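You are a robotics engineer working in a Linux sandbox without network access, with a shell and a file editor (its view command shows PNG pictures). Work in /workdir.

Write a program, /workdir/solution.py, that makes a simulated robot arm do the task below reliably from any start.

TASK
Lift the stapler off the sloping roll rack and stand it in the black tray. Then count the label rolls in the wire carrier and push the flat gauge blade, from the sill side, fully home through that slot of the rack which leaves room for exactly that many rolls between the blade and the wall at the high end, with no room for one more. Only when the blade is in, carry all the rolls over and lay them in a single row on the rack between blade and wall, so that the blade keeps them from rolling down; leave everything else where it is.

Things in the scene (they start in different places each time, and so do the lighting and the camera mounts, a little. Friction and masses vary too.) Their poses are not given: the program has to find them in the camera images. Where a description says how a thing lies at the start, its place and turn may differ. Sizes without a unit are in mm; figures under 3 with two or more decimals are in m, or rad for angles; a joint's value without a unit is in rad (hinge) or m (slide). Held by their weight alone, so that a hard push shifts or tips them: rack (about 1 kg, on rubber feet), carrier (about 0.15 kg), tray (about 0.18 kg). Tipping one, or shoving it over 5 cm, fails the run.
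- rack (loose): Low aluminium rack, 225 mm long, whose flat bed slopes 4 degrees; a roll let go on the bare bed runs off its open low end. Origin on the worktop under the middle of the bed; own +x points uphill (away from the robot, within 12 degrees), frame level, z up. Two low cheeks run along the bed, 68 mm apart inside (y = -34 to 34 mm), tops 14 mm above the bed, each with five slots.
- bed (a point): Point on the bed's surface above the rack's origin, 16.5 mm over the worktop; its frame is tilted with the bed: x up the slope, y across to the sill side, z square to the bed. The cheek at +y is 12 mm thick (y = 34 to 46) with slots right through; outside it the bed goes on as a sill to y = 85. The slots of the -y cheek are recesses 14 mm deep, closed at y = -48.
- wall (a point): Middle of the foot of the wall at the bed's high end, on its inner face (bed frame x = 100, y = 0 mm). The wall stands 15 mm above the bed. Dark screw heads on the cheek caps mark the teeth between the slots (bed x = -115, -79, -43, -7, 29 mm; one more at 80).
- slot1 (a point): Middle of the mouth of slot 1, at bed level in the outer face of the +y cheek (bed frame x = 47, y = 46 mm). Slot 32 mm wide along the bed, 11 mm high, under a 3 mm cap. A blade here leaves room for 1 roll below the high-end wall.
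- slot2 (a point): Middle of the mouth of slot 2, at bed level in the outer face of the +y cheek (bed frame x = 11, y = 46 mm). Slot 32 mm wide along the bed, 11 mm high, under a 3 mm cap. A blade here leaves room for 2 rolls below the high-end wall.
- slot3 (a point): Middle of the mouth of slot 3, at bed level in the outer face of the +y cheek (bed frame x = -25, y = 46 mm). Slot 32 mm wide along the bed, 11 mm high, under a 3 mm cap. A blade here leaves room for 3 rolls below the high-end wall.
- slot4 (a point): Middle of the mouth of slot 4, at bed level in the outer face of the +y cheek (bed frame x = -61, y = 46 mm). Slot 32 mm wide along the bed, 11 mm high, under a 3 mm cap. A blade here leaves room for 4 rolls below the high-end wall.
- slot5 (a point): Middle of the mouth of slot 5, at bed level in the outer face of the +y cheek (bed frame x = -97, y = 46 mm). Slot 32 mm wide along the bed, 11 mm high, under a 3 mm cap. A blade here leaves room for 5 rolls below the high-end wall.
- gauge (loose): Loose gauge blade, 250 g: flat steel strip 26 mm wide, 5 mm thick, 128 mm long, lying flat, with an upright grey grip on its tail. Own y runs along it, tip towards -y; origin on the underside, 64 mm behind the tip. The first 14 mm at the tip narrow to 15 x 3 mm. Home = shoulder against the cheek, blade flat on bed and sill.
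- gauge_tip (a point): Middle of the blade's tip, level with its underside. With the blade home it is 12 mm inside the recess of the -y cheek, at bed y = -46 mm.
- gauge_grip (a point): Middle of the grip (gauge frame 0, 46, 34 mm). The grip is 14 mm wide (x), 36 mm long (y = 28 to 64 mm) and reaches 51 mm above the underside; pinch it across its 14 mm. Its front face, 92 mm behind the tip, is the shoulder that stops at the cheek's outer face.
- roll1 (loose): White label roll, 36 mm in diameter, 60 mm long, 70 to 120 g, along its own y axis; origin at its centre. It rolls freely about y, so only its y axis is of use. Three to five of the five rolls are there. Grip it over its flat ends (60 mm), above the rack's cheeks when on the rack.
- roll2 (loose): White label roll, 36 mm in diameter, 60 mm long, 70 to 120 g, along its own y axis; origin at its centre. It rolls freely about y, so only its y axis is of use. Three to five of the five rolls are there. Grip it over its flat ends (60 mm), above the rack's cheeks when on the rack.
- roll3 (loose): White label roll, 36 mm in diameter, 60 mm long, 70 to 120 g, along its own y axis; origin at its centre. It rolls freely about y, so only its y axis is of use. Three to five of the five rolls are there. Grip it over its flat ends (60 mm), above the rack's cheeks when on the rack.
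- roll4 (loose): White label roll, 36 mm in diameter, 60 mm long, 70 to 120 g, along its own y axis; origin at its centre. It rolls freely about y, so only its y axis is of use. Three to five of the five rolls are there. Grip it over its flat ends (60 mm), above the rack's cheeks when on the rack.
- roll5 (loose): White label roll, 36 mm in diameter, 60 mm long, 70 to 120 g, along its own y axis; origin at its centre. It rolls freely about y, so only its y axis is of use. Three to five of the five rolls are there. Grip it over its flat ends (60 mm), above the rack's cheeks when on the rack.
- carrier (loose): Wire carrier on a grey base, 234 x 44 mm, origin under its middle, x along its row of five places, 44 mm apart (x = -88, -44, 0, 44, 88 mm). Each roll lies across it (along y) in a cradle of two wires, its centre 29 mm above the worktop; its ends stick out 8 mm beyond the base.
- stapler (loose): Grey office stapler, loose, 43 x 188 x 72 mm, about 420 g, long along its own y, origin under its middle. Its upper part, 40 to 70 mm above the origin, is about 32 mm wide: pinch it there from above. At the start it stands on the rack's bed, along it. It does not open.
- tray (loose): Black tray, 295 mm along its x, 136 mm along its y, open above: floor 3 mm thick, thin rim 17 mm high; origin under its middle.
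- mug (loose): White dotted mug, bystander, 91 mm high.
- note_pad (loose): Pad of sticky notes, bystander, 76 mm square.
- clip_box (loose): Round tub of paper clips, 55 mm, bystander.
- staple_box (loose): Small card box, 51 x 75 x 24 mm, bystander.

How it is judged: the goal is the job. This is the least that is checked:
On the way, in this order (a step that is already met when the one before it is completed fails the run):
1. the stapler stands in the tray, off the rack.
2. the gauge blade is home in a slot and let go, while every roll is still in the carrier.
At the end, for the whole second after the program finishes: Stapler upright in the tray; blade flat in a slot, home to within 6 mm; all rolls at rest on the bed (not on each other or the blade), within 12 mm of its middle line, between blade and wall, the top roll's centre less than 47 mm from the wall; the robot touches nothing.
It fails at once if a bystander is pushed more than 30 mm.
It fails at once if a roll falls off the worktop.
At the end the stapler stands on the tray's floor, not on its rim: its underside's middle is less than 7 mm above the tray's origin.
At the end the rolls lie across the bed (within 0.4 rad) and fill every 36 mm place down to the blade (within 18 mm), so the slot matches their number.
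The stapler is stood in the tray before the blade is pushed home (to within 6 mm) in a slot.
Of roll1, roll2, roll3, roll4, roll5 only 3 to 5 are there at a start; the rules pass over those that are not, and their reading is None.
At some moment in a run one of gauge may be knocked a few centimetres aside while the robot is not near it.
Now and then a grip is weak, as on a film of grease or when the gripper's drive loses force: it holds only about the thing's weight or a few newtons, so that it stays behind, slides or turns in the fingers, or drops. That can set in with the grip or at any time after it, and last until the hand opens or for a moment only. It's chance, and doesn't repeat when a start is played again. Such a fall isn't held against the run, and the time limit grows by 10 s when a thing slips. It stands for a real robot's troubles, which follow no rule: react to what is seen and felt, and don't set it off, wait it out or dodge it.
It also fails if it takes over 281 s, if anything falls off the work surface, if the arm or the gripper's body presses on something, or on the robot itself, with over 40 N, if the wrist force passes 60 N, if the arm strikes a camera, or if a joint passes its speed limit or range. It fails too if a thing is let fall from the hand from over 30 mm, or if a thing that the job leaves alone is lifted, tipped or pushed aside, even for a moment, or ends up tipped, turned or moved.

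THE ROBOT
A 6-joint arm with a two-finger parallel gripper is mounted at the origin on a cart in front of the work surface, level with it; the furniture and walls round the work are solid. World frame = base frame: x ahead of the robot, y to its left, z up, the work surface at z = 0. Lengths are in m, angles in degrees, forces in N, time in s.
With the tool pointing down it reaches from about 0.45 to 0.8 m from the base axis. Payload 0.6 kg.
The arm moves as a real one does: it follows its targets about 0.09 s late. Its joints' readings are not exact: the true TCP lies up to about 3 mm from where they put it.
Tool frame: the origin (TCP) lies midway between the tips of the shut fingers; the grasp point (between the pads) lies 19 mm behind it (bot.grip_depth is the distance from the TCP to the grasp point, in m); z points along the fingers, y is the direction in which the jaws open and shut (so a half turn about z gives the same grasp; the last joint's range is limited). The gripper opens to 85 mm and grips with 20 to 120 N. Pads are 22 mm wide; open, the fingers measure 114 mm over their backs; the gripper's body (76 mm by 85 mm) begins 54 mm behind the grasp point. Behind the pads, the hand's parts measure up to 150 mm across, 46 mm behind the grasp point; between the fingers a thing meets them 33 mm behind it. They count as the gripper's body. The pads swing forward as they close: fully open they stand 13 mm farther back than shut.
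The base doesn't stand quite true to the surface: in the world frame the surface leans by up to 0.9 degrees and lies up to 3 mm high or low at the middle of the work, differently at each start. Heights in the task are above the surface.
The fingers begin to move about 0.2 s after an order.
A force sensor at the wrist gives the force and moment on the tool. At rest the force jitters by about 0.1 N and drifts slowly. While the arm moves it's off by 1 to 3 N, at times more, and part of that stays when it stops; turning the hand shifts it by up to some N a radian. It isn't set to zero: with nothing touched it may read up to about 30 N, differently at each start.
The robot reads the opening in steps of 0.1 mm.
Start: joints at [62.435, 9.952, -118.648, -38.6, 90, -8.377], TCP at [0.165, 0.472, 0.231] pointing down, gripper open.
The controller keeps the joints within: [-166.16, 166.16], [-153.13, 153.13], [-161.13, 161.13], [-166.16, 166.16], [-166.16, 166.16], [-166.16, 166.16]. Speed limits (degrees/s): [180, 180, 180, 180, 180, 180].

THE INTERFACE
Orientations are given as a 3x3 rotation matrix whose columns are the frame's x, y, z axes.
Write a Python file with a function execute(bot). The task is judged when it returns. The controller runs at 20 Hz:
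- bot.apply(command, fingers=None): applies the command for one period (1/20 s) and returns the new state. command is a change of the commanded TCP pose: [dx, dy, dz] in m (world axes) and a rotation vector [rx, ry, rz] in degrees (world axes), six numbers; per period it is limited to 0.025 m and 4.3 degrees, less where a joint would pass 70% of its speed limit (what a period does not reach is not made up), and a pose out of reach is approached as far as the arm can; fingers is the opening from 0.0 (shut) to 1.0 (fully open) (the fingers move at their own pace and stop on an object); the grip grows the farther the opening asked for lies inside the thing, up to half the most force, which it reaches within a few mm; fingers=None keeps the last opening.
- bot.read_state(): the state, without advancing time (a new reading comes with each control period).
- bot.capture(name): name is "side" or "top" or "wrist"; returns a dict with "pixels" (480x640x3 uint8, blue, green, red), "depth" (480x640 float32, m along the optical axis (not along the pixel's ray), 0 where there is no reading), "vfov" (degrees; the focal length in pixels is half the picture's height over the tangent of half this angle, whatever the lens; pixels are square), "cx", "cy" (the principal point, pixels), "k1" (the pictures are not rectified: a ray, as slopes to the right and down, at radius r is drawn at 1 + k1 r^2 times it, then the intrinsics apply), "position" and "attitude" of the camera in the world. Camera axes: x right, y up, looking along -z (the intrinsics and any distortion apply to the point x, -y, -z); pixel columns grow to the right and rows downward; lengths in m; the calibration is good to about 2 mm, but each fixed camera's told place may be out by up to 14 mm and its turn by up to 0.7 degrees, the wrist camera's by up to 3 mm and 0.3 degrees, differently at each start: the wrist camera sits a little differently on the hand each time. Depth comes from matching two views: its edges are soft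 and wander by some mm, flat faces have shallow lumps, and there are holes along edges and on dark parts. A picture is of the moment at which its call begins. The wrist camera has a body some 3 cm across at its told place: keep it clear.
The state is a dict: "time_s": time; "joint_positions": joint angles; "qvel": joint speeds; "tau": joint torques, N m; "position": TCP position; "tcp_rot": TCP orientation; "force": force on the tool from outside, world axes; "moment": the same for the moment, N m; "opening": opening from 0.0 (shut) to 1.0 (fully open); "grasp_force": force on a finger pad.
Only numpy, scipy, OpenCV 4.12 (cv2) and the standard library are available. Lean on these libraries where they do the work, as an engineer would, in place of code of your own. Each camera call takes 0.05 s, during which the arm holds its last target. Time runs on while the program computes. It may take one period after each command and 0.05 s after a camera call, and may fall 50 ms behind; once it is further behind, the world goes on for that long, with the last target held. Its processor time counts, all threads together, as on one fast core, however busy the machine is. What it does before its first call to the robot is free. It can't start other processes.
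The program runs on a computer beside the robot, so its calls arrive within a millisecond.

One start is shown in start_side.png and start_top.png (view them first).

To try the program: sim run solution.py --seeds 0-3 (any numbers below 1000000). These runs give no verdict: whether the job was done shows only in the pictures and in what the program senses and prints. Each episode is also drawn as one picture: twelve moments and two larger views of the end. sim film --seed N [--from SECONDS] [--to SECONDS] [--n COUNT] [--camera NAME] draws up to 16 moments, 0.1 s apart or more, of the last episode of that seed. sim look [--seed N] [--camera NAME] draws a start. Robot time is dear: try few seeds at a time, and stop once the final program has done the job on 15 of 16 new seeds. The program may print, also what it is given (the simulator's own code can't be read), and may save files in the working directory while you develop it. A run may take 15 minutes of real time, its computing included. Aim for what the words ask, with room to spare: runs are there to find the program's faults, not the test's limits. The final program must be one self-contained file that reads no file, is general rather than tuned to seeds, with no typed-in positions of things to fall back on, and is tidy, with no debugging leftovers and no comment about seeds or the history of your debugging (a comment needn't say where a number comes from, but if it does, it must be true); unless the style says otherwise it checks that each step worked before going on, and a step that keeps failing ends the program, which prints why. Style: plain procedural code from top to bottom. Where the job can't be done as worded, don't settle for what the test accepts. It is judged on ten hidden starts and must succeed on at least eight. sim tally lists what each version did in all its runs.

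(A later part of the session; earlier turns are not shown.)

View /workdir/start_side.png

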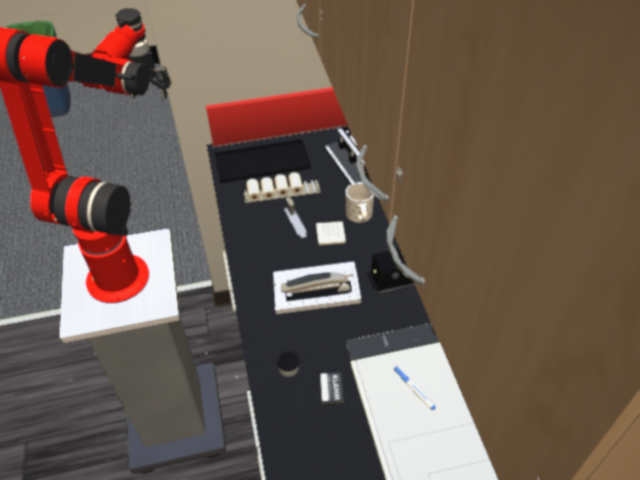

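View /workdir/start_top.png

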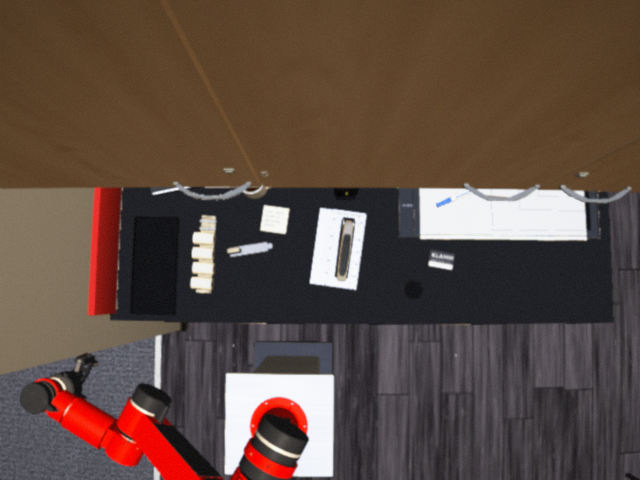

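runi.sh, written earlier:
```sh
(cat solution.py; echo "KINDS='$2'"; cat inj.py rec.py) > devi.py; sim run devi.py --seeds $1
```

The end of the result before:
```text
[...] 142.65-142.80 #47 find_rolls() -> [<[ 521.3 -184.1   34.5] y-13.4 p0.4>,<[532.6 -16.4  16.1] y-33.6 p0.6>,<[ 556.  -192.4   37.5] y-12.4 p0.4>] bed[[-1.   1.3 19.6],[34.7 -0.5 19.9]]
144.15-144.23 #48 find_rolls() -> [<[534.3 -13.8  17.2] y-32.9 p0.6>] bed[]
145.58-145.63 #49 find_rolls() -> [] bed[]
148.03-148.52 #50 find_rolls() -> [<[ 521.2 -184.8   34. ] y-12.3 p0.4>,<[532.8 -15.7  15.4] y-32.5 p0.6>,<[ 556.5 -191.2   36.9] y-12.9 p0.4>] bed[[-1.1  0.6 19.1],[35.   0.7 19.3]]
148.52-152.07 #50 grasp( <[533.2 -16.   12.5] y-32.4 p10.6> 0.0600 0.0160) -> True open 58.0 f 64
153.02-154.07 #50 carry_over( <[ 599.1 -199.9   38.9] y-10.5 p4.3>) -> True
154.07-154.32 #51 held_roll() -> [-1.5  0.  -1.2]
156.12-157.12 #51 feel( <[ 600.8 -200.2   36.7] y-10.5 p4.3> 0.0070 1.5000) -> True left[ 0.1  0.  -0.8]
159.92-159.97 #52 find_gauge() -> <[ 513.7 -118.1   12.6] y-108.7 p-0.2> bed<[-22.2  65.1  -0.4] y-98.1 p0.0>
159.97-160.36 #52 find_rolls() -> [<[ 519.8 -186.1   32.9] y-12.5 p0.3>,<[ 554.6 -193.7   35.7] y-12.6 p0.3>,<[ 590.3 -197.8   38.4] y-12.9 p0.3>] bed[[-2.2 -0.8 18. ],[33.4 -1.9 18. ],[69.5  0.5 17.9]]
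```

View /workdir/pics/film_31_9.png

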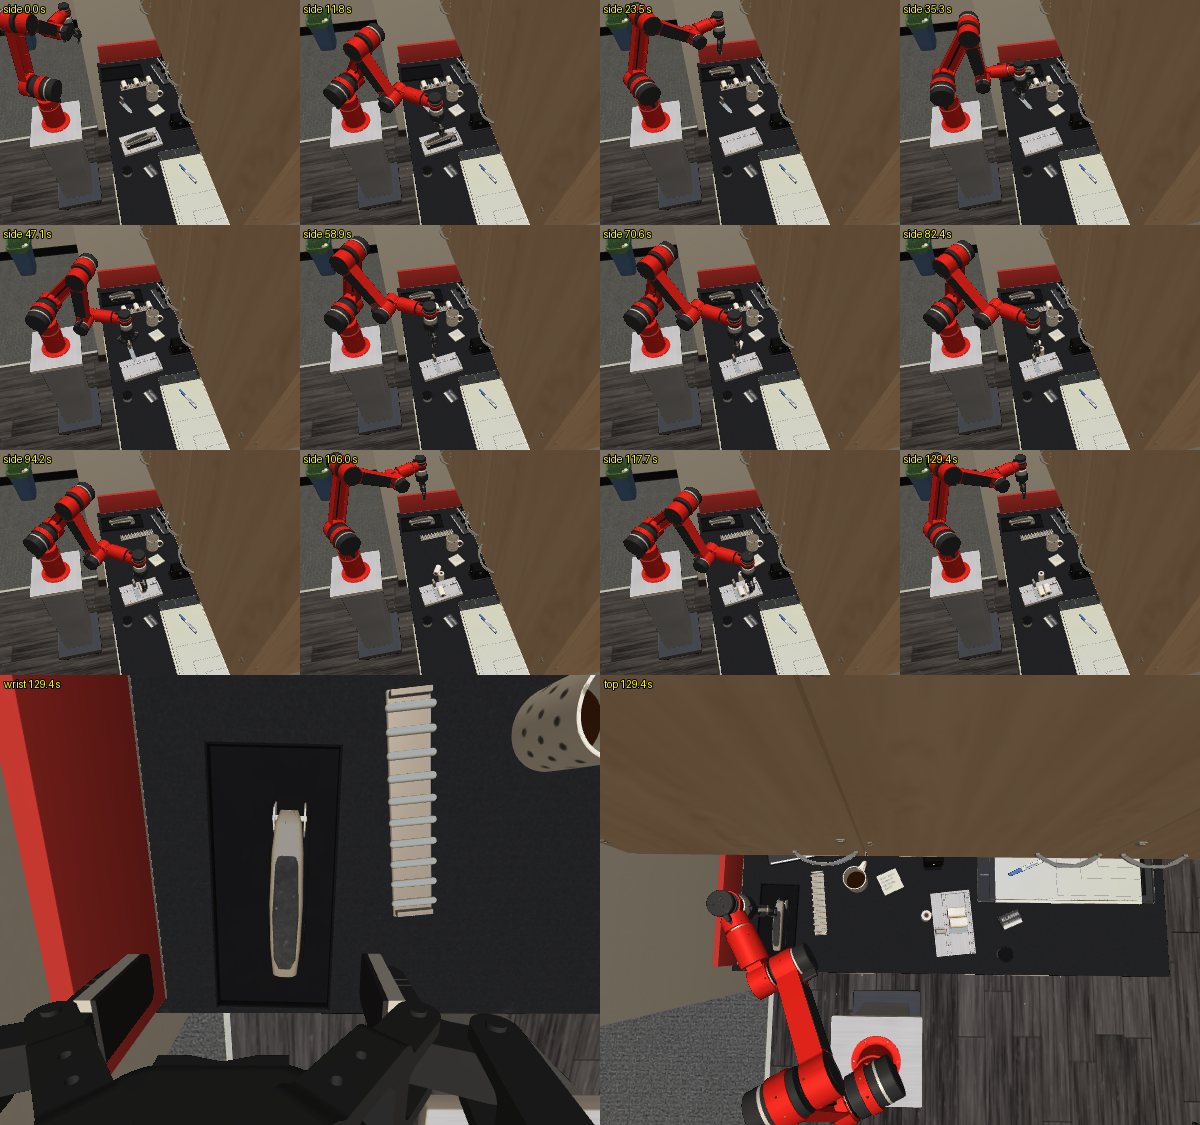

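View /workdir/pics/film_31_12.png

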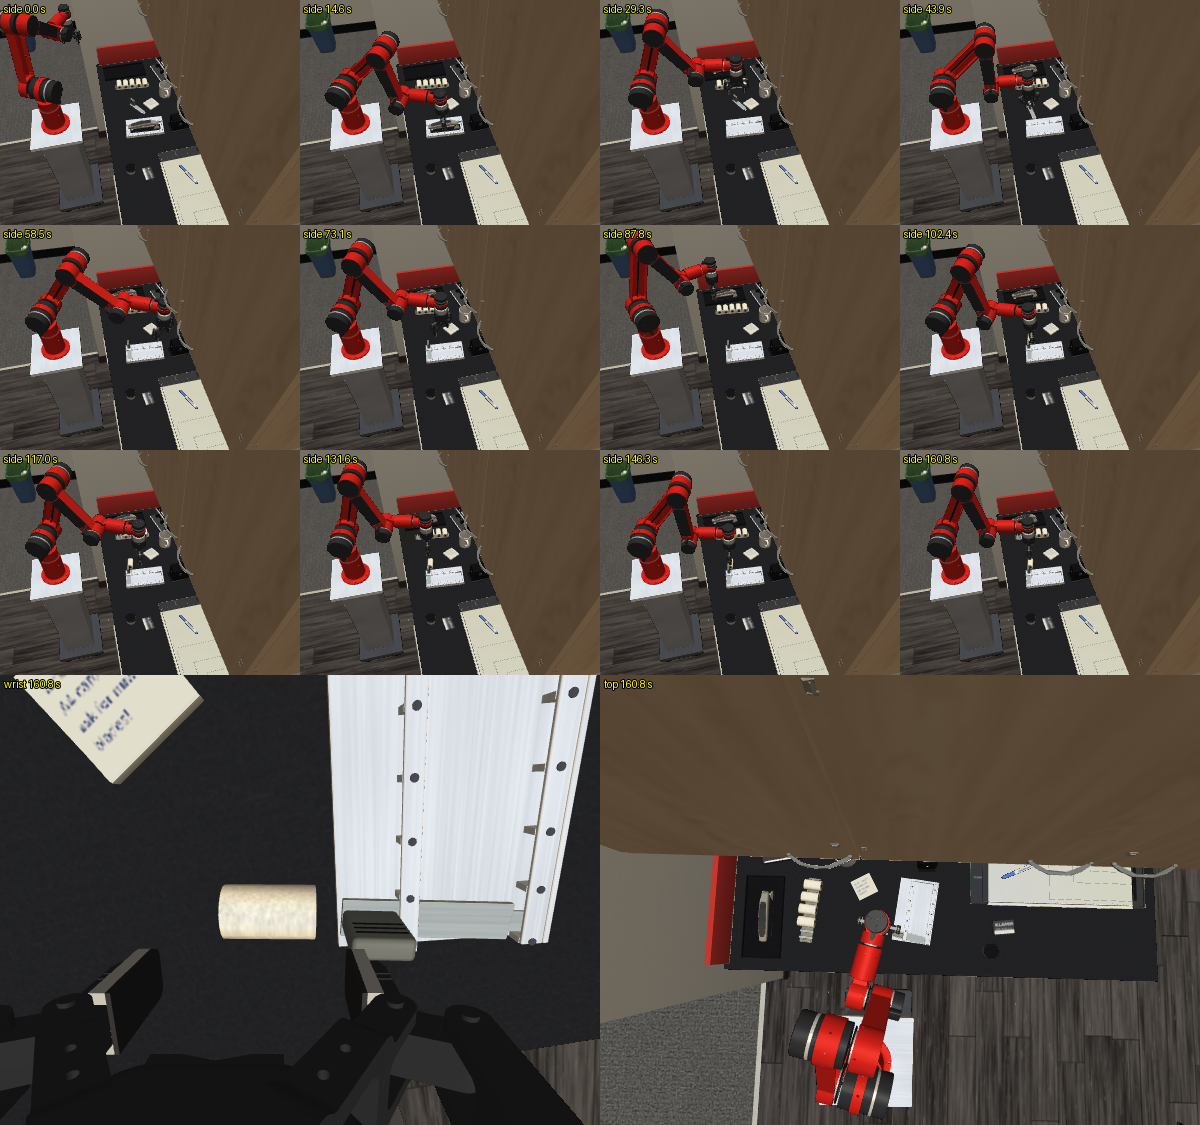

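```bash
cd /workdir; python3 - <<'E'
from ed import *
# gauge plausibility
rep('''            if max(blades) > 200:
                return poses[np.argmax(blades)]
''','''            gauge = poses[np.argmax(blades)]
            underside = np.median(heights[heights > top - 0.006]) - GRIP_HEIGHT * up[2]
            lowest = underside + min(GRIP_TO_TIP * gauge[2, 0], 0)
            if max(blades) > 200 and lowest > -0.005:
                return gauge
''')
rep('''@ scene["bed"][:3, 1] < -0.98)''','''@ scene["bed"][:3, 1] < -0.9)''')
rep('''def find_rolls(view):
    """Frames at the centres of the lying rolls, y along the axis, nearest to the robot first.
    Stepping one''','''def lying_rolls(view):
    """Stepping one''')
rep('''            rolls.append(roll)
    return sorted(rolls, key=lambda roll: roll[0, 3])


def sweep''','''            rolls.append(roll)
    return rolls


def standing_rolls(view):
    """A dropped roll may end up on its end, where it shows as a flat disc."""
    rolls = []
    for level in np.arange(0.054, 0.082, 0.004):
        for points, heights in blobs(view, level, 400):
            middle, _, length, width = rectangle(points)
            if (0.032 < width and length < 0.042 and 0.004 < np.median(heights) - level < 0.008
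                    and np.percentile(heights, 95) < level + 0.010):
                centre = (*middle, np.median(points[:, 2]) - ROLL_LENGTH / 2)
                rolls.append(frame(centre, turn("x", 90)))
    return rolls


def find_rolls(view):
    """Frames at the centres of the rolls, y along the axis, nearest to the robot first."""
    return sorted(lying_rolls(view) + standing_rolls(view), key=lambda roll: roll[0, 3])


def sweep''')
block('def set_down','def release','''def set_down(bot):
    """Lower whatever is still in the fingers until it rests on something."""
    for speed in (0.02, 0.01):
        if holding(bot):
            feel(bot, raised(hand["pose"], 0.008 - hand["pose"][2, 3]), speed, 2.5)


def beside_rack(y, height):
    """Tool pose, facing the rack, over the free worktop at bed y."""
    spot = (scene["bed"] @ (-0.01, y, 0, 1))[:2]
    return frame((*spot, height), turn("z", heading(scene["bed"]) - 90) @ DOWN)


''')
rep('''    spot = (scene["bed"] @ (0, 0.21, 0, 1))[:2]
    goal = frame((*spot, 0.065), turn("z", heading(scene["bed"]) - 90) @ DOWN)
''','''    goal = beside_rack(0.21, 0.065)
''')
block('def hand_clearance','def held_roll','''def hand_clearance(pose, width, roll):
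    """Room between the hand, open to width at a tool pose, and the things round a roll.
    It is counted up to 1 cm, and turns negative as more of them lie within the hand."""
    cells = np.argwhere(scene["heights"] > pose[2, 3] - 0.008)
    tops = np.c_[MAP_CORNER + (cells + 0.5) * MAP_CELL, scene["heights"][tuple(cells.T)]]
    own = np.array([ROLL_RADIUS, ROLL_LENGTH / 2, ROLL_RADIUS]) + 0.008
    tops = tops[np.any(np.abs(local(roll, tops)) > own, axis=1)]
    points = local(pose, np.vstack([tops - (0, 0, drop) for drop in (0, 0.015, 0.03, 0.045)]))
    parts = [((0, 0, -0.027), (0.012, width / 2 + 0.015, 0.023)),       # fingers
             ((0, 0, -0.080), (0.020, width / 4 + 0.054, 0.030)),       # their links
             ((0, 0, -0.125), (0.040, 0.043, 0.052))]                   # body
    gaps = np.min([np.linalg.norm(np.maximum(np.abs(points - middle) - half, 0), axis=1)
                   for middle, half in parts], axis=0)
    return gaps.min(initial=0.01) - 0.0002 * np.sum(gaps == 0)


def choose_grip(roll):
    """The tool pose with most room, and the width it grips. The grip over the ends is the one
    that can lay the roll on the bed; the hand may lean about the roll's axis for it."""
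    if abs(roll[2, 1]) > 0.7:
        grips = [(frame(roll[:3, 3] + (0, 0, 0.005), turn("z", yaw) @ DOWN), 2 * ROLL_RADIUS)
                 for yaw in (-90, -60, -120, -30, 0, 30)]
    else:
        grips = [(roll @ frame(rotation=turn("y", -lean) @ DOWN) @ frame((0, 0, 0.003)),
                  ROLL_LENGTH) for lean in (0, 10, 20, 30, -15)]
        yaw = -90 if heading(roll) > -30 else 90
        grips += [(roll @ frame((0, shift, -0.009), turn("z", yaw) @ DOWN), 2 * ROLL_RADIUS)
                  for shift in (0, 0.012, -0.012)]
    return max(grips, key=lambda grip: hand_clearance(grip[0], grip[1] + ROLL_SPARE, roll)
               + 0.008 * (grip[1] == ROLL_LENGTH))


def free_roll(bot, roll):
    """Lay a roll that is held by its sides where its ends can be reached."""
    standing = abs(roll[2, 1]) > 0.7
    goal = beside_rack(0.17, 0.05)
    if lift(bot, goal, (-0.045, 0.045, 0.035), (-0.04, 0.04, 0.026), 0.035 if standing else 0.012):
        if carry_over(bot, goal, 0.15) and standing:
            carry_to(bot, hand["pose"] @ frame(rotation=turn("y", 50)), 0.1)
    set_down(bot)


''')
block('def transfer_roll','def on_bed','''def lay_roll(bot, x):
    """Lay a roll that is held by its ends on the bed at bed x. Returns whether it got there."""
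    place = scene["bed"] @ frame((x, 0, ROLL_RADIUS), DOWN)
    if (lift(bot, place, ROLL_OUTLINE, (-0.024, 0.024, 0.038), ROLL_RADIUS)
            and carry_over(bot, place)):
        goal = place @ frame(-held_roll(bot))
        if carry_to(bot, goal @ frame((0, 0, -0.028)), 0.12):
            feel(bot, goal @ frame((0, 0, -0.003)), 0.03, 3)
            feel(bot, goal @ frame((0, 0, 0.002)), 0.007, 1.5)
            return holding(bot)
    set_down(bot)
    return False


''')
rep('''    """The roll's centre in the tool frame, or None if it does not lie well in the fingers."""
    hold(bot, 0.2)''','''    """The roll's centre in the tool frame, as seen, or else where the grip should have it."""
    centre = np.array([0, 0, -0.002])
    hold(bot, 0.2)''')
block('    if len(skin) < 100:','def lay_roll(','''    if len(skin) > 100:
        fit = least_squares(lambda guess: np.linalg.norm(skin - guess, axis=1) - ROLL_RADIUS,
                            centre[::2], loss="cauchy", f_scale=0.001)
        if np.median(np.abs(fit.fun)) < 0.0015:
            centre[::2] = fit.x
    return centre


''')
rep("WALL_X = 0.100","ROLL_SPARE = 0.016                  # how much wider than a roll the fingers come down\nWALL_X = 0.100")
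block('def next_roll','def lay_rolls','''def next_roll(bot, waiting):
    """Find a roll that is not laid yet: where one was last seen, or else anywhere."""
    swept = False
    while waiting or not swept:
        if not waiting:
            waiting += [roll for roll in merge_rolls(sweep(bot)) if not on_bed(roll)]
            swept = True
            continue
        last = waiting.pop(0)[:3, 3]
        loose = [roll for roll in find_rolls(look(bot, last, 0, 0.15, 0.03)) if not on_bed(roll)]
        if loose:
            roll = min(loose, key=lambda roll: np.linalg.norm(roll[:3, 3] - last))
            if np.linalg.norm(roll[:2, 3] - last[:2]) < 0.03:
                return roll
            waiting.insert(0, roll)
    raise Failure("a roll is missing")


''')
block('        waiting[:0]','    raise Failure("the rolls could not all','''        waiting[:0] = [roll for roll in rolls if over_rack(roll[:3, 3]) and not on_bed(roll)]
        roll = next_roll(bot, waiting)
        pose, width = choose_grip(roll)
        done = False
        if grasp(bot, pose, width, ROLL_SPARE):
            if width == ROLL_LENGTH:
                done = lay_roll(bot, x)
            else:
                free_roll(bot, roll)
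        if not done:
            print("The roll is not on the bed yet; looking for it again.")
            waiting.insert(0, frame(hand["pose"][:3, 3]))
        release(bot, width + 0.012)
''')
rep("for _ in range(count + TRIES + 1):","for _ in range(count + 2 * TRIES):")
save()
E
sed -i 's/ push_home/ push_home choose_grip/' rec.py
python3 - <<'E'
from lib import *
import solution as S
np.set_printoptions(suppress=True,precision=1,linewidth=170)
d=load('24294503')
L=d['log']; q=np.array([abs(s['qvel']) for p,f,s in L]); i=q.max(1).argmax(); print(L[i][2]['time_s'],q[i],L[i][2]['joint_positions'],L[i][2]['position'])
for t,r in (('24294503',range(23,44)),('24336771',(21,33,35)),('24322692',(32,34))):
  d=load(t)
  for i in r:
    if d['shots'][i]['s']['opening']<.95: continue
    v=view(S,d,i); g=S.find_gauge(v)
    print(t,i,[x[:3,3]*1000 for x in S.standing_rolls(v)], None if g is None else g[:3,3]*1000, [(round(S.heading(p)),round(np.degrees(np.arcsin(p[2,0]))),w) for p,w in map(S.choose_grip,[x for x in S.find_rolls(v) if not S.on_bed(x)])])
E
```

```text
110.275 [  8.9  69.3  14.8 126.   13.7  43.5] [ -21.5   38.5 -145.1 -112.7   90.9   -4.8] [ 0.5 -0.1  0.1]
24294503 23 [] [ 453.2 -221.4   18.2] [(-116, 1, 0.036)]
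24294503 24 [] [ 452.8 -221.4   18.3] [(-117, 0, 0.036)]
24294503 25 [] None [(6, 0, 0.06), (6, 0, 0.06)]
24294503 26 [array([ 503.3, -171.3,   32.8])] [ 453.  -221.3   18.2] [(-26, 10, 0.06), (-90, 0, 0.036)]
24294503 27 [array([ 503.6, -170.4,   32.9])] [ 453.  -221.2   18.3] [(-116, 1, 0.036), (-90, 0, 0.036)]
24294503 28 [] None [(5, 0, 0.06)]
24294503 30 [array([ 502.9, -171. ,   32.7])] [ 453.4 -221.4   18.2] [(-117, 1, 0.036), (-90, 0, 0.036)]
24294503 31 [array([ 502.8, -171.1,   32.8])] [ 452.8 -221.4   17.9] [(-27, 30, 0.06), (-90, 0, 0.036)]
24294503 32 [array([ 504.7, -171.8,   33.4])] [ 453.5 -220.7   18.8] [(-26, 30, 0.06), (-90, 0, 0.036)]
24294503 33 [array([ 505.5, -169.7,   34.3])] [ 455.1 -220.9   19.3] [(-27, 0, 0.06), (-90, 0, 0.036)]
24294503 34 [] None [(-116, 0, 0.036)]
24294503 35 [] None []
24294503 36 [array([ 504.7, -169.5,   33.3])] [ 454.3 -220.2   18.7] [(-26, 30, 0.06), (-90, 0, 0.036)]
24294503 38 [array([ 503.7, -170.5,   32.9])] [ 453.3 -221.6   18.3] [(-90, 0, 0.036)]
24294503 39 [array([ 503.2, -171.3,   32.8])] [ 452.7 -221.6   17.8] [(-90, 0, 0.036)]
24294503 40 [array([ 504.9, -171.6,   33.4])] [ 453.8 -220.5   18.8] [(-90, 0, 0.036)]
24294503 41 [array([ 505.1, -169.4,   34.2])] [ 455.1 -220.1   19.3] [(-90, 0, 0.036)]
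24294503 42 [] None []
24294503 43 [] None []
24336771 21 [] [442.  -99.9  12.7] []
24336771 33 [] [442.9 -98.8  13. ] [(-102, 0, 0.036)]
24336771 35 [] [443.9 -98.   13.2] [(-102, 1, 0.036)]
24322692 32 [] [ 511.9 -118.8   12.5] [(-95, 0, 0.036)]
24322692 34 [] [ 512.4 -117.9   13. ] [(-96, 1, 0.036)]
```

```bash
cd /workdir; python3 - <<'E'
from ed import *
block('    angle = max(abs(heading','    phase =','''    yaw = heading(goal) - heading(start)
    lean = np.degrees(np.arccos(min(goal[:3, 2] @ start[:3, 2], 1)))
    seconds = np.pi / 2 * max(distance / speed, abs(yaw) / 70 + lean / 30)
    seconds = max(seconds, np.sqrt(5 * distance), 0.2)
''')
rep('''                  ROLL_LENGTH) for lean in (0, 10, 20, 30, -15)]
''','''                  ROLL_LENGTH) for lean in (0, 10, 20, 30, -15)]
        grips[1:] = [grip for grip in grips[1:]     # leaning draws the wrist towards the base
                     if np.linalg.norm((grip[0] @ (0, 0, -0.25, 1))[:2]) > LEAST_REACH + 0.03]
''')
block('    swept = False','        last = waiting.pop','''    swept = False
    for _ in range(2 * TRIES):
        if not waiting and not swept:
            waiting += [roll for roll in merge_rolls(sweep(bot)) if not on_bed(roll)]
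            swept = True
        if not waiting:
            break
''')
save()
E
cat >> inj.py <<'E'
_lar=look_at_rack; _c=[0]
def look_at_rack(bot,yaw,*a):
    v=_lar(bot,yaw,*a)
    if 'pull' in KINDS and yaw==0 and not _c[0] and sum(map(on_bed,lying_rolls(v)))==2:
        _c[0]=1; x=local(scene['bed'],find_gauge(v)[:3,3])[0]; n=round((0.083-x)/0.036)
        grasp(bot,slot_pose(n,0,0)@GAUGE_GRIP,0.014,0.024); feel(bot,slot_pose(n,0.035,0.001)@GAUGE_GRIP,0.03,10); release(bot,0.038); print('pulled')
        v=_lar(bot,yaw,*a)
    return v
E
sed -i "s/'roll':2/'roll':3/; s/_r.uniform(0.05,0.9)/_r.uniform(0.2,0.85)/" inj.py
mv data/r_* old/; bash runi.sh 13-16 "roll pull"
```

```text
seed 13: ran (168.37 s, 6.72 s of it while the program computed)
  peaks (forces smoothed over 0.04 s; joint_speed as a share of its limit): {'wrist_N': 5.94, 'joint_speed': 0.41}
  printed:
    The stapler stands in the tray.
    The blade is home in slot 4.
    inject roll 0.46 t 56.6
    The roll is not on the bed yet; looking for it again.
    inject roll 0.4 t 66.9
    The roll is not on the bed yet; looking for it again.
    inject roll 0.6 t 76.9
    The roll is not on the bed yet; looking for it again.
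    pulled
    The blade does not look home; checking it.
    All rolls lie between blade and wall.
    tag 24626569 camera err 0.0019683611827357216
seed 14: ran (208.55 s, 7.4 s of it while the program computed)
  peaks (forces smoothed over 0.04 s; joint_speed as a share of its limit): {'wrist_N': 6.72, 'joint_speed': 0.45}
  printed:
    The stapler was not held; looking for it again.
    The stapler stands in the tray.
    The blade is home in slot 4.
    inject roll 0.22 t 66.6
    The roll is not on the bed yet; looking for it again.
    inject roll 0.44 t 79.4
    The roll is not on the bed yet; looking for it again.
    inject roll 0.43 t 89.5
    The roll is not on the bed yet; looking for it again.
    The roll is not on the bed yet; looking for it again.
    pulled
    The blade does not look home; checking it.
    All rolls lie between blade and wall.
    tag 24677888 camera err 0.0012866198498029883
seed 15: ran (139.82 s, 6.27 s of it while the program computed)
  peaks (forces smoothed over 0.04 s; joint_speed as a share of its limit): {'wrist_N': 6.62, 'joint_speed': 0.42}
  printed:
    The stapler stands in the tray.
    The blade is home in slot 3.
    inject roll 0.45 t 54.9
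    The roll is not on the bed yet; looking for it again.
    inject roll 0.79 t 65.5
    The roll is not on the bed yet; looking for it again.
    inject roll 0.29 t 76.5
    The roll is not on the bed yet; looking for it again.
    pulled
    The blade does not look home; checking it.
    All rolls lie between blade and wall.
    tag 24598934 camera err -0.0021797357176172503
seed 16: ran (163.41 s, 7.56 s of it while the program computed)
  peaks (forces smoothed over 0.04 s; joint_speed as a share of its limit): {'wrist_N': 5.4, 'joint_speed': 0.41}
  printed:
    The stapler stands in the tray.
    The blade is home in slot 4.
    inject roll 0.3 t 54.1
    The roll is not on the bed yet; looking for it again.
    inject roll 0.44 t 65.0
    The roll is not on the bed yet; looking for it again.
    inject roll 0.54 t 74.9
    The roll is not on the bed yet; looking for it again.
    pulled
    The blade does not look home; checking it.
    All rolls lie between blade and wall.
    tag 24631164 camera err -3.3078373271163196e-05
seed 13 drawn, picture: /workdir/pics/film_35_13.png
seed 14 drawn, picture: /workdir/pics/film_35_14.png
seed 15 drawn, picture: /workdir/pics/film_35_15.png
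seed 16 drawn, picture: /workdir/pics/film_35_16.png
4 run
```

```bash
cd /workdir; grep -H choose_grip data/r_*.txt | grep "0.036)" | cut -c1-60; grep -H "reseat\|push_home" data/r_*.txt | cut -c1-150; sed -n 11,30p data/r_24677888.txt | cut -c1-160; python3 slips.py; python3 - <<'E'
import cv2,numpy as np
cv2.imwrite('a.png',np.vstack([np.hstack([cv2.imread('pics/film_35_%d.png'%s)[675:] for s in r]) for r in ((13,),(14,),(15,),(16,))]))
E
sim tally | tail -8
```

View /workdir/a.png

```text
data/r_24598934.txt:36.37-41.87 #15 push_home( <[ 509.8 -123.3   35.6] y-100.2 p-0.9>) -> True
data/r_24598934.txt:114.26-117.76 #33 push_home( <[ 509.8 -123.3   33.9] y-100.2 p-0.8>) -> True
data/r_24598934.txt:110.21-117.76 #33 reseat_gauge( <[514.7 -85.8  15.8] y-100.9 p-0.9> 3) -> True
data/r_24626569.txt:37.42-43.08 #15 push_home( <[ 412.6 -184.5   36.4] y-95.3 p0.3>) -> True
data/r_24626569.txt:126.58-130.28 #35 push_home( <[ 412.7 -184.6   34.9] y-95.3 p0.1>) -> True
data/r_24626569.txt:122.63-130.28 #35 reseat_gauge( <[ 414.8 -147.2   16.5] y-96.7 p0.1> 4) -> True
data/r_24631164.txt:35.95-41.50 #15 push_home( <[ 455.7 -126.1   38.9] y-93.3 p0.5>) -> True
data/r_24631164.txt:123.83-127.53 #35 push_home( <[ 455.7 -126.2   37.7] y-93.3 p0.4>) -> True
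data/r_24631164.txt:119.73-127.53 #35 reseat_gauge( <[454.8 -88.6  18.6] y-91.5 p0.4> 4) -> True
data/r_24677888.txt:47.98-53.58 #19 push_home( <[ 439.4 -196.2   34. ] y-93.8 p0.5>) -> True
data/r_24677888.txt:157.07-159.57 #41 push_home( <[ 439.5 -196.2   32.3] y-93.8 p0.6>) -> True
data/r_24677888.txt:152.97-159.57 #41 reseat_gauge( <[ 439.7 -158.1   13.7] y-93.5 p0.5> 4) -> True
data/r_24677888.txt:167.22-169.92 #43 push_home( <[ 439.6 -196.3   32.4] y-93.9 p0.4>) -> True
data/r_24677888.txt:163.37-169.92 #43 reseat_gauge( <[ 443.1 -188.6   14.2] y-93.8 p0.4> 4) -> True
11.46-11.46 #6 stapler_in_tray(<[ 488.3 -264.3   89.4] y-0.6 p4.4>) -> False
12.51-14.11 #6 feel( <[ 491.2 -264.8   51.6] y-0.6 p4.4> 0.0400 6) -> False left[0. 0. 0.]
11.46-14.76 #6 grasp( <[ 491.2 -264.8   51.6] y-0.6 p4.4> 0.0320 0.0350) -> True open 31.1 f 59
14.76-14.81 #7 stapler_ends() -> [-68.2 -23.2]
15.16-15.21 #8 stapler_ends() -> [-50.8  -0. ]
15.21-17.66 #8 feel( <[ 491.2 -264.8    8. ] y-0.6 p4.4> 0.0200 2.5000) -> True left[  1.7   0.3 -23.7]
17.66-18.56 #8 feel( <[ 491.1 -264.8    8. ] y-0.6 p4.4> 0.0100 2.5000) -> True left[  1.5  -0.1 -19.6]
15.21-18.56 #8 set_down() -> None
21.26-21.26 #9 find_stapler() -> <[ 484.3 -265.7   89.3] y-1.7 p4.4>
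21.26-21.26 #9 stapler_in_tray(<[ 484.3 -265.7   89.3] y-1.7 p4.4>) -> False
22.31-23.91 #9 feel( <[ 487.2 -266.2   51.4] y-1.7 p4.4> 0.0400 6) -> False left[0. 0. 0.]
21.26-24.56 #9 grasp( <[ 487.2 -266.2   51.4] y-1.7 p4.4> 0.0320 0.0350) -> True open 31.1 f 60
24.56-24.61 #10 stapler_ends() -> [-66.6 -23.6]
24.96-25.01 #11 stapler_ends() -> [-64.7 -20.7]
25.01-25.41 #11 lift( <[480.3 353.2  35.1] y2.0 p0.4> (-0.105, 0.105, 0.04) (-0.105, 0.105, 0.03) 0.0360) -> True
25.41-27.76 #11 carry_over( <[480.3 353.2  35.1] y2.0 p0.4> 0.4200) -> True
27.76-27.81 #12 stapler_ends() -> [-67.1 -22.9]
28.36-30.26 #12 feel( <[480.3 353.2  27.1] y2.0 p0.4> 0.0080 2.5000) -> True left[ 0.7 -0.2 -8.3]
32.96-32.96 #13 find_stapler() -> <[478.2 353.3  72.2] y0.6 p0.5>
32.96-32.96 #13 stapler_in_tray(<[478.2 353.3  72.2] y0.6 p0.5>) -> True
24598934 14.9-20.3 o 31.1..31.1 g 59..60 | 33.4-41.9 o 13.1..13.1 g 61..61 | 53.4-54.7 o 57.7..57.7 g 64..64 | 63.9-65.3 o 57.7..57.7 g 64..64 | 75.4-76.2 o 57.7..57.7 g 64..64 | 87.6-92.7 o 57.7..57.7 g 64..65 | 100.6-102.2 o 13.1..13.1 g 59..60 | 113.4-117.8 o 13.1..13.1 g 60..61 | 128.8-134.2 o 57.7..57.7 g 64..64
24626569 14.7-20.4 o 31.1..31.1 g 59..60 | 34.1-43.1 o 13.1..13.1 g 61..61 | 54.9-56.4 o 57.7..57.7 g 64..64 | 65.6-66.7 o 57.7..57.7 g 64..64 | 75.6-76.7 o 57.7..57.7 g 64..64 | 84.9-89.6 o 57.8..57.8 g 64..64 | 99.5-105.2 o 57.7..57.7 g 64..64 | 112.9-114.5 o 13.1..13.1 g 60..60 | 125.8-130.3 o 13.1..13.1 g 60..60 | 142.1-147.9 o 57.7..57.7 g 64..64 | 156.9-162.7 o 57.8..57.8 g 64..64
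24631164 15.0-20.2 o 31.1..31.1 g 59..60 | 32.8-41.5 o 13.1..13.1 g 62..62 | 52.9-53.9 o 57.7..57.7 g 64..64 | 63.6-64.8 o 57.7..57.7 g 64..64 | 73.6-74.7 o 57.3..59.4 g 7..66 | 83.6-88.8 o 57.7..57.7 g 64..64 | 97.3-102.5 o 57.3..59.4 g 8..68 | 110.0-111.6 o 13.1..13.1 g 60..60 | 122.8-127.5 o 13.1..13.1 g 60..61 | 138.8-143.9 o 57.7..57.7 g 64..64 | 152.5-157.7 o 57.7..57.7 g 64..64
24677888 14.7-18.6 o 30.8..32.3 g 4..60 | 24.5-30.3 o 31.1..31.1 g 59..60 | 44.9-53.6 o 13.1..13.1 g 61..61 | 65.5-66.4 o 57.8..57.8 g 64..64 | 77.7-79.2 o 57.8..57.8 g 64..64 | 88.3-89.3 o 57.8..57.8 g 64..64 | 115.5-120.3 o 57.8..57.8 g 64..64 | 129.6-135.5 o 57.8..57.8 g 64..64 | 143.2-144.8 o 13.1..13.1 g 60..61 | 156.1-159.6 o 13.1..13.8 g 8..61 | 166.5-169.9 o 13.1..13.1 g 59..60 | 181.8-187.6 o 57.8..57.8 g 64..64 | 196.9-202.8 o 57.8..57.8 g 64..64
version 4, dev.py: 1 runs, on seeds 0; peak wrist force 5 N, highest fall 0 mm, largest shift of a thing to be left alone 0 mm
version 5, dev.py: 4 runs, on seeds 1-4; peak wrist force 6 N, highest fall 0 mm, largest shift of a thing to be left alone 0 mm
version 6, reach.py: 1 runs, on seeds 2; peak wrist force 1 N, highest fall 0 mm, largest shift of a thing to be left alone 0 mm
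version 7, dev.py: 4 runs, on seeds 5-8; peak wrist force 7 N, highest fall 1 mm, largest shift of a thing to be left alone 0 mm
version 8, devi.py: 4 runs, on seeds 9-12; peak wrist force 6 N, highest fall 84 mm, largest shift of a thing to be left alone 0 mm
version 9, devi.py: 4 runs, on seeds 9-12; peak wrist force 15 N, highest fall 64 mm, largest shift of a thing to be left alone 8 mm
version 10, devi.py: 4 runs, on seeds 13-16; peak wrist force 7 N, highest fall 64 mm, largest shift of a thing to be left alone 0 mm
The program as it stands hasn't run.
```

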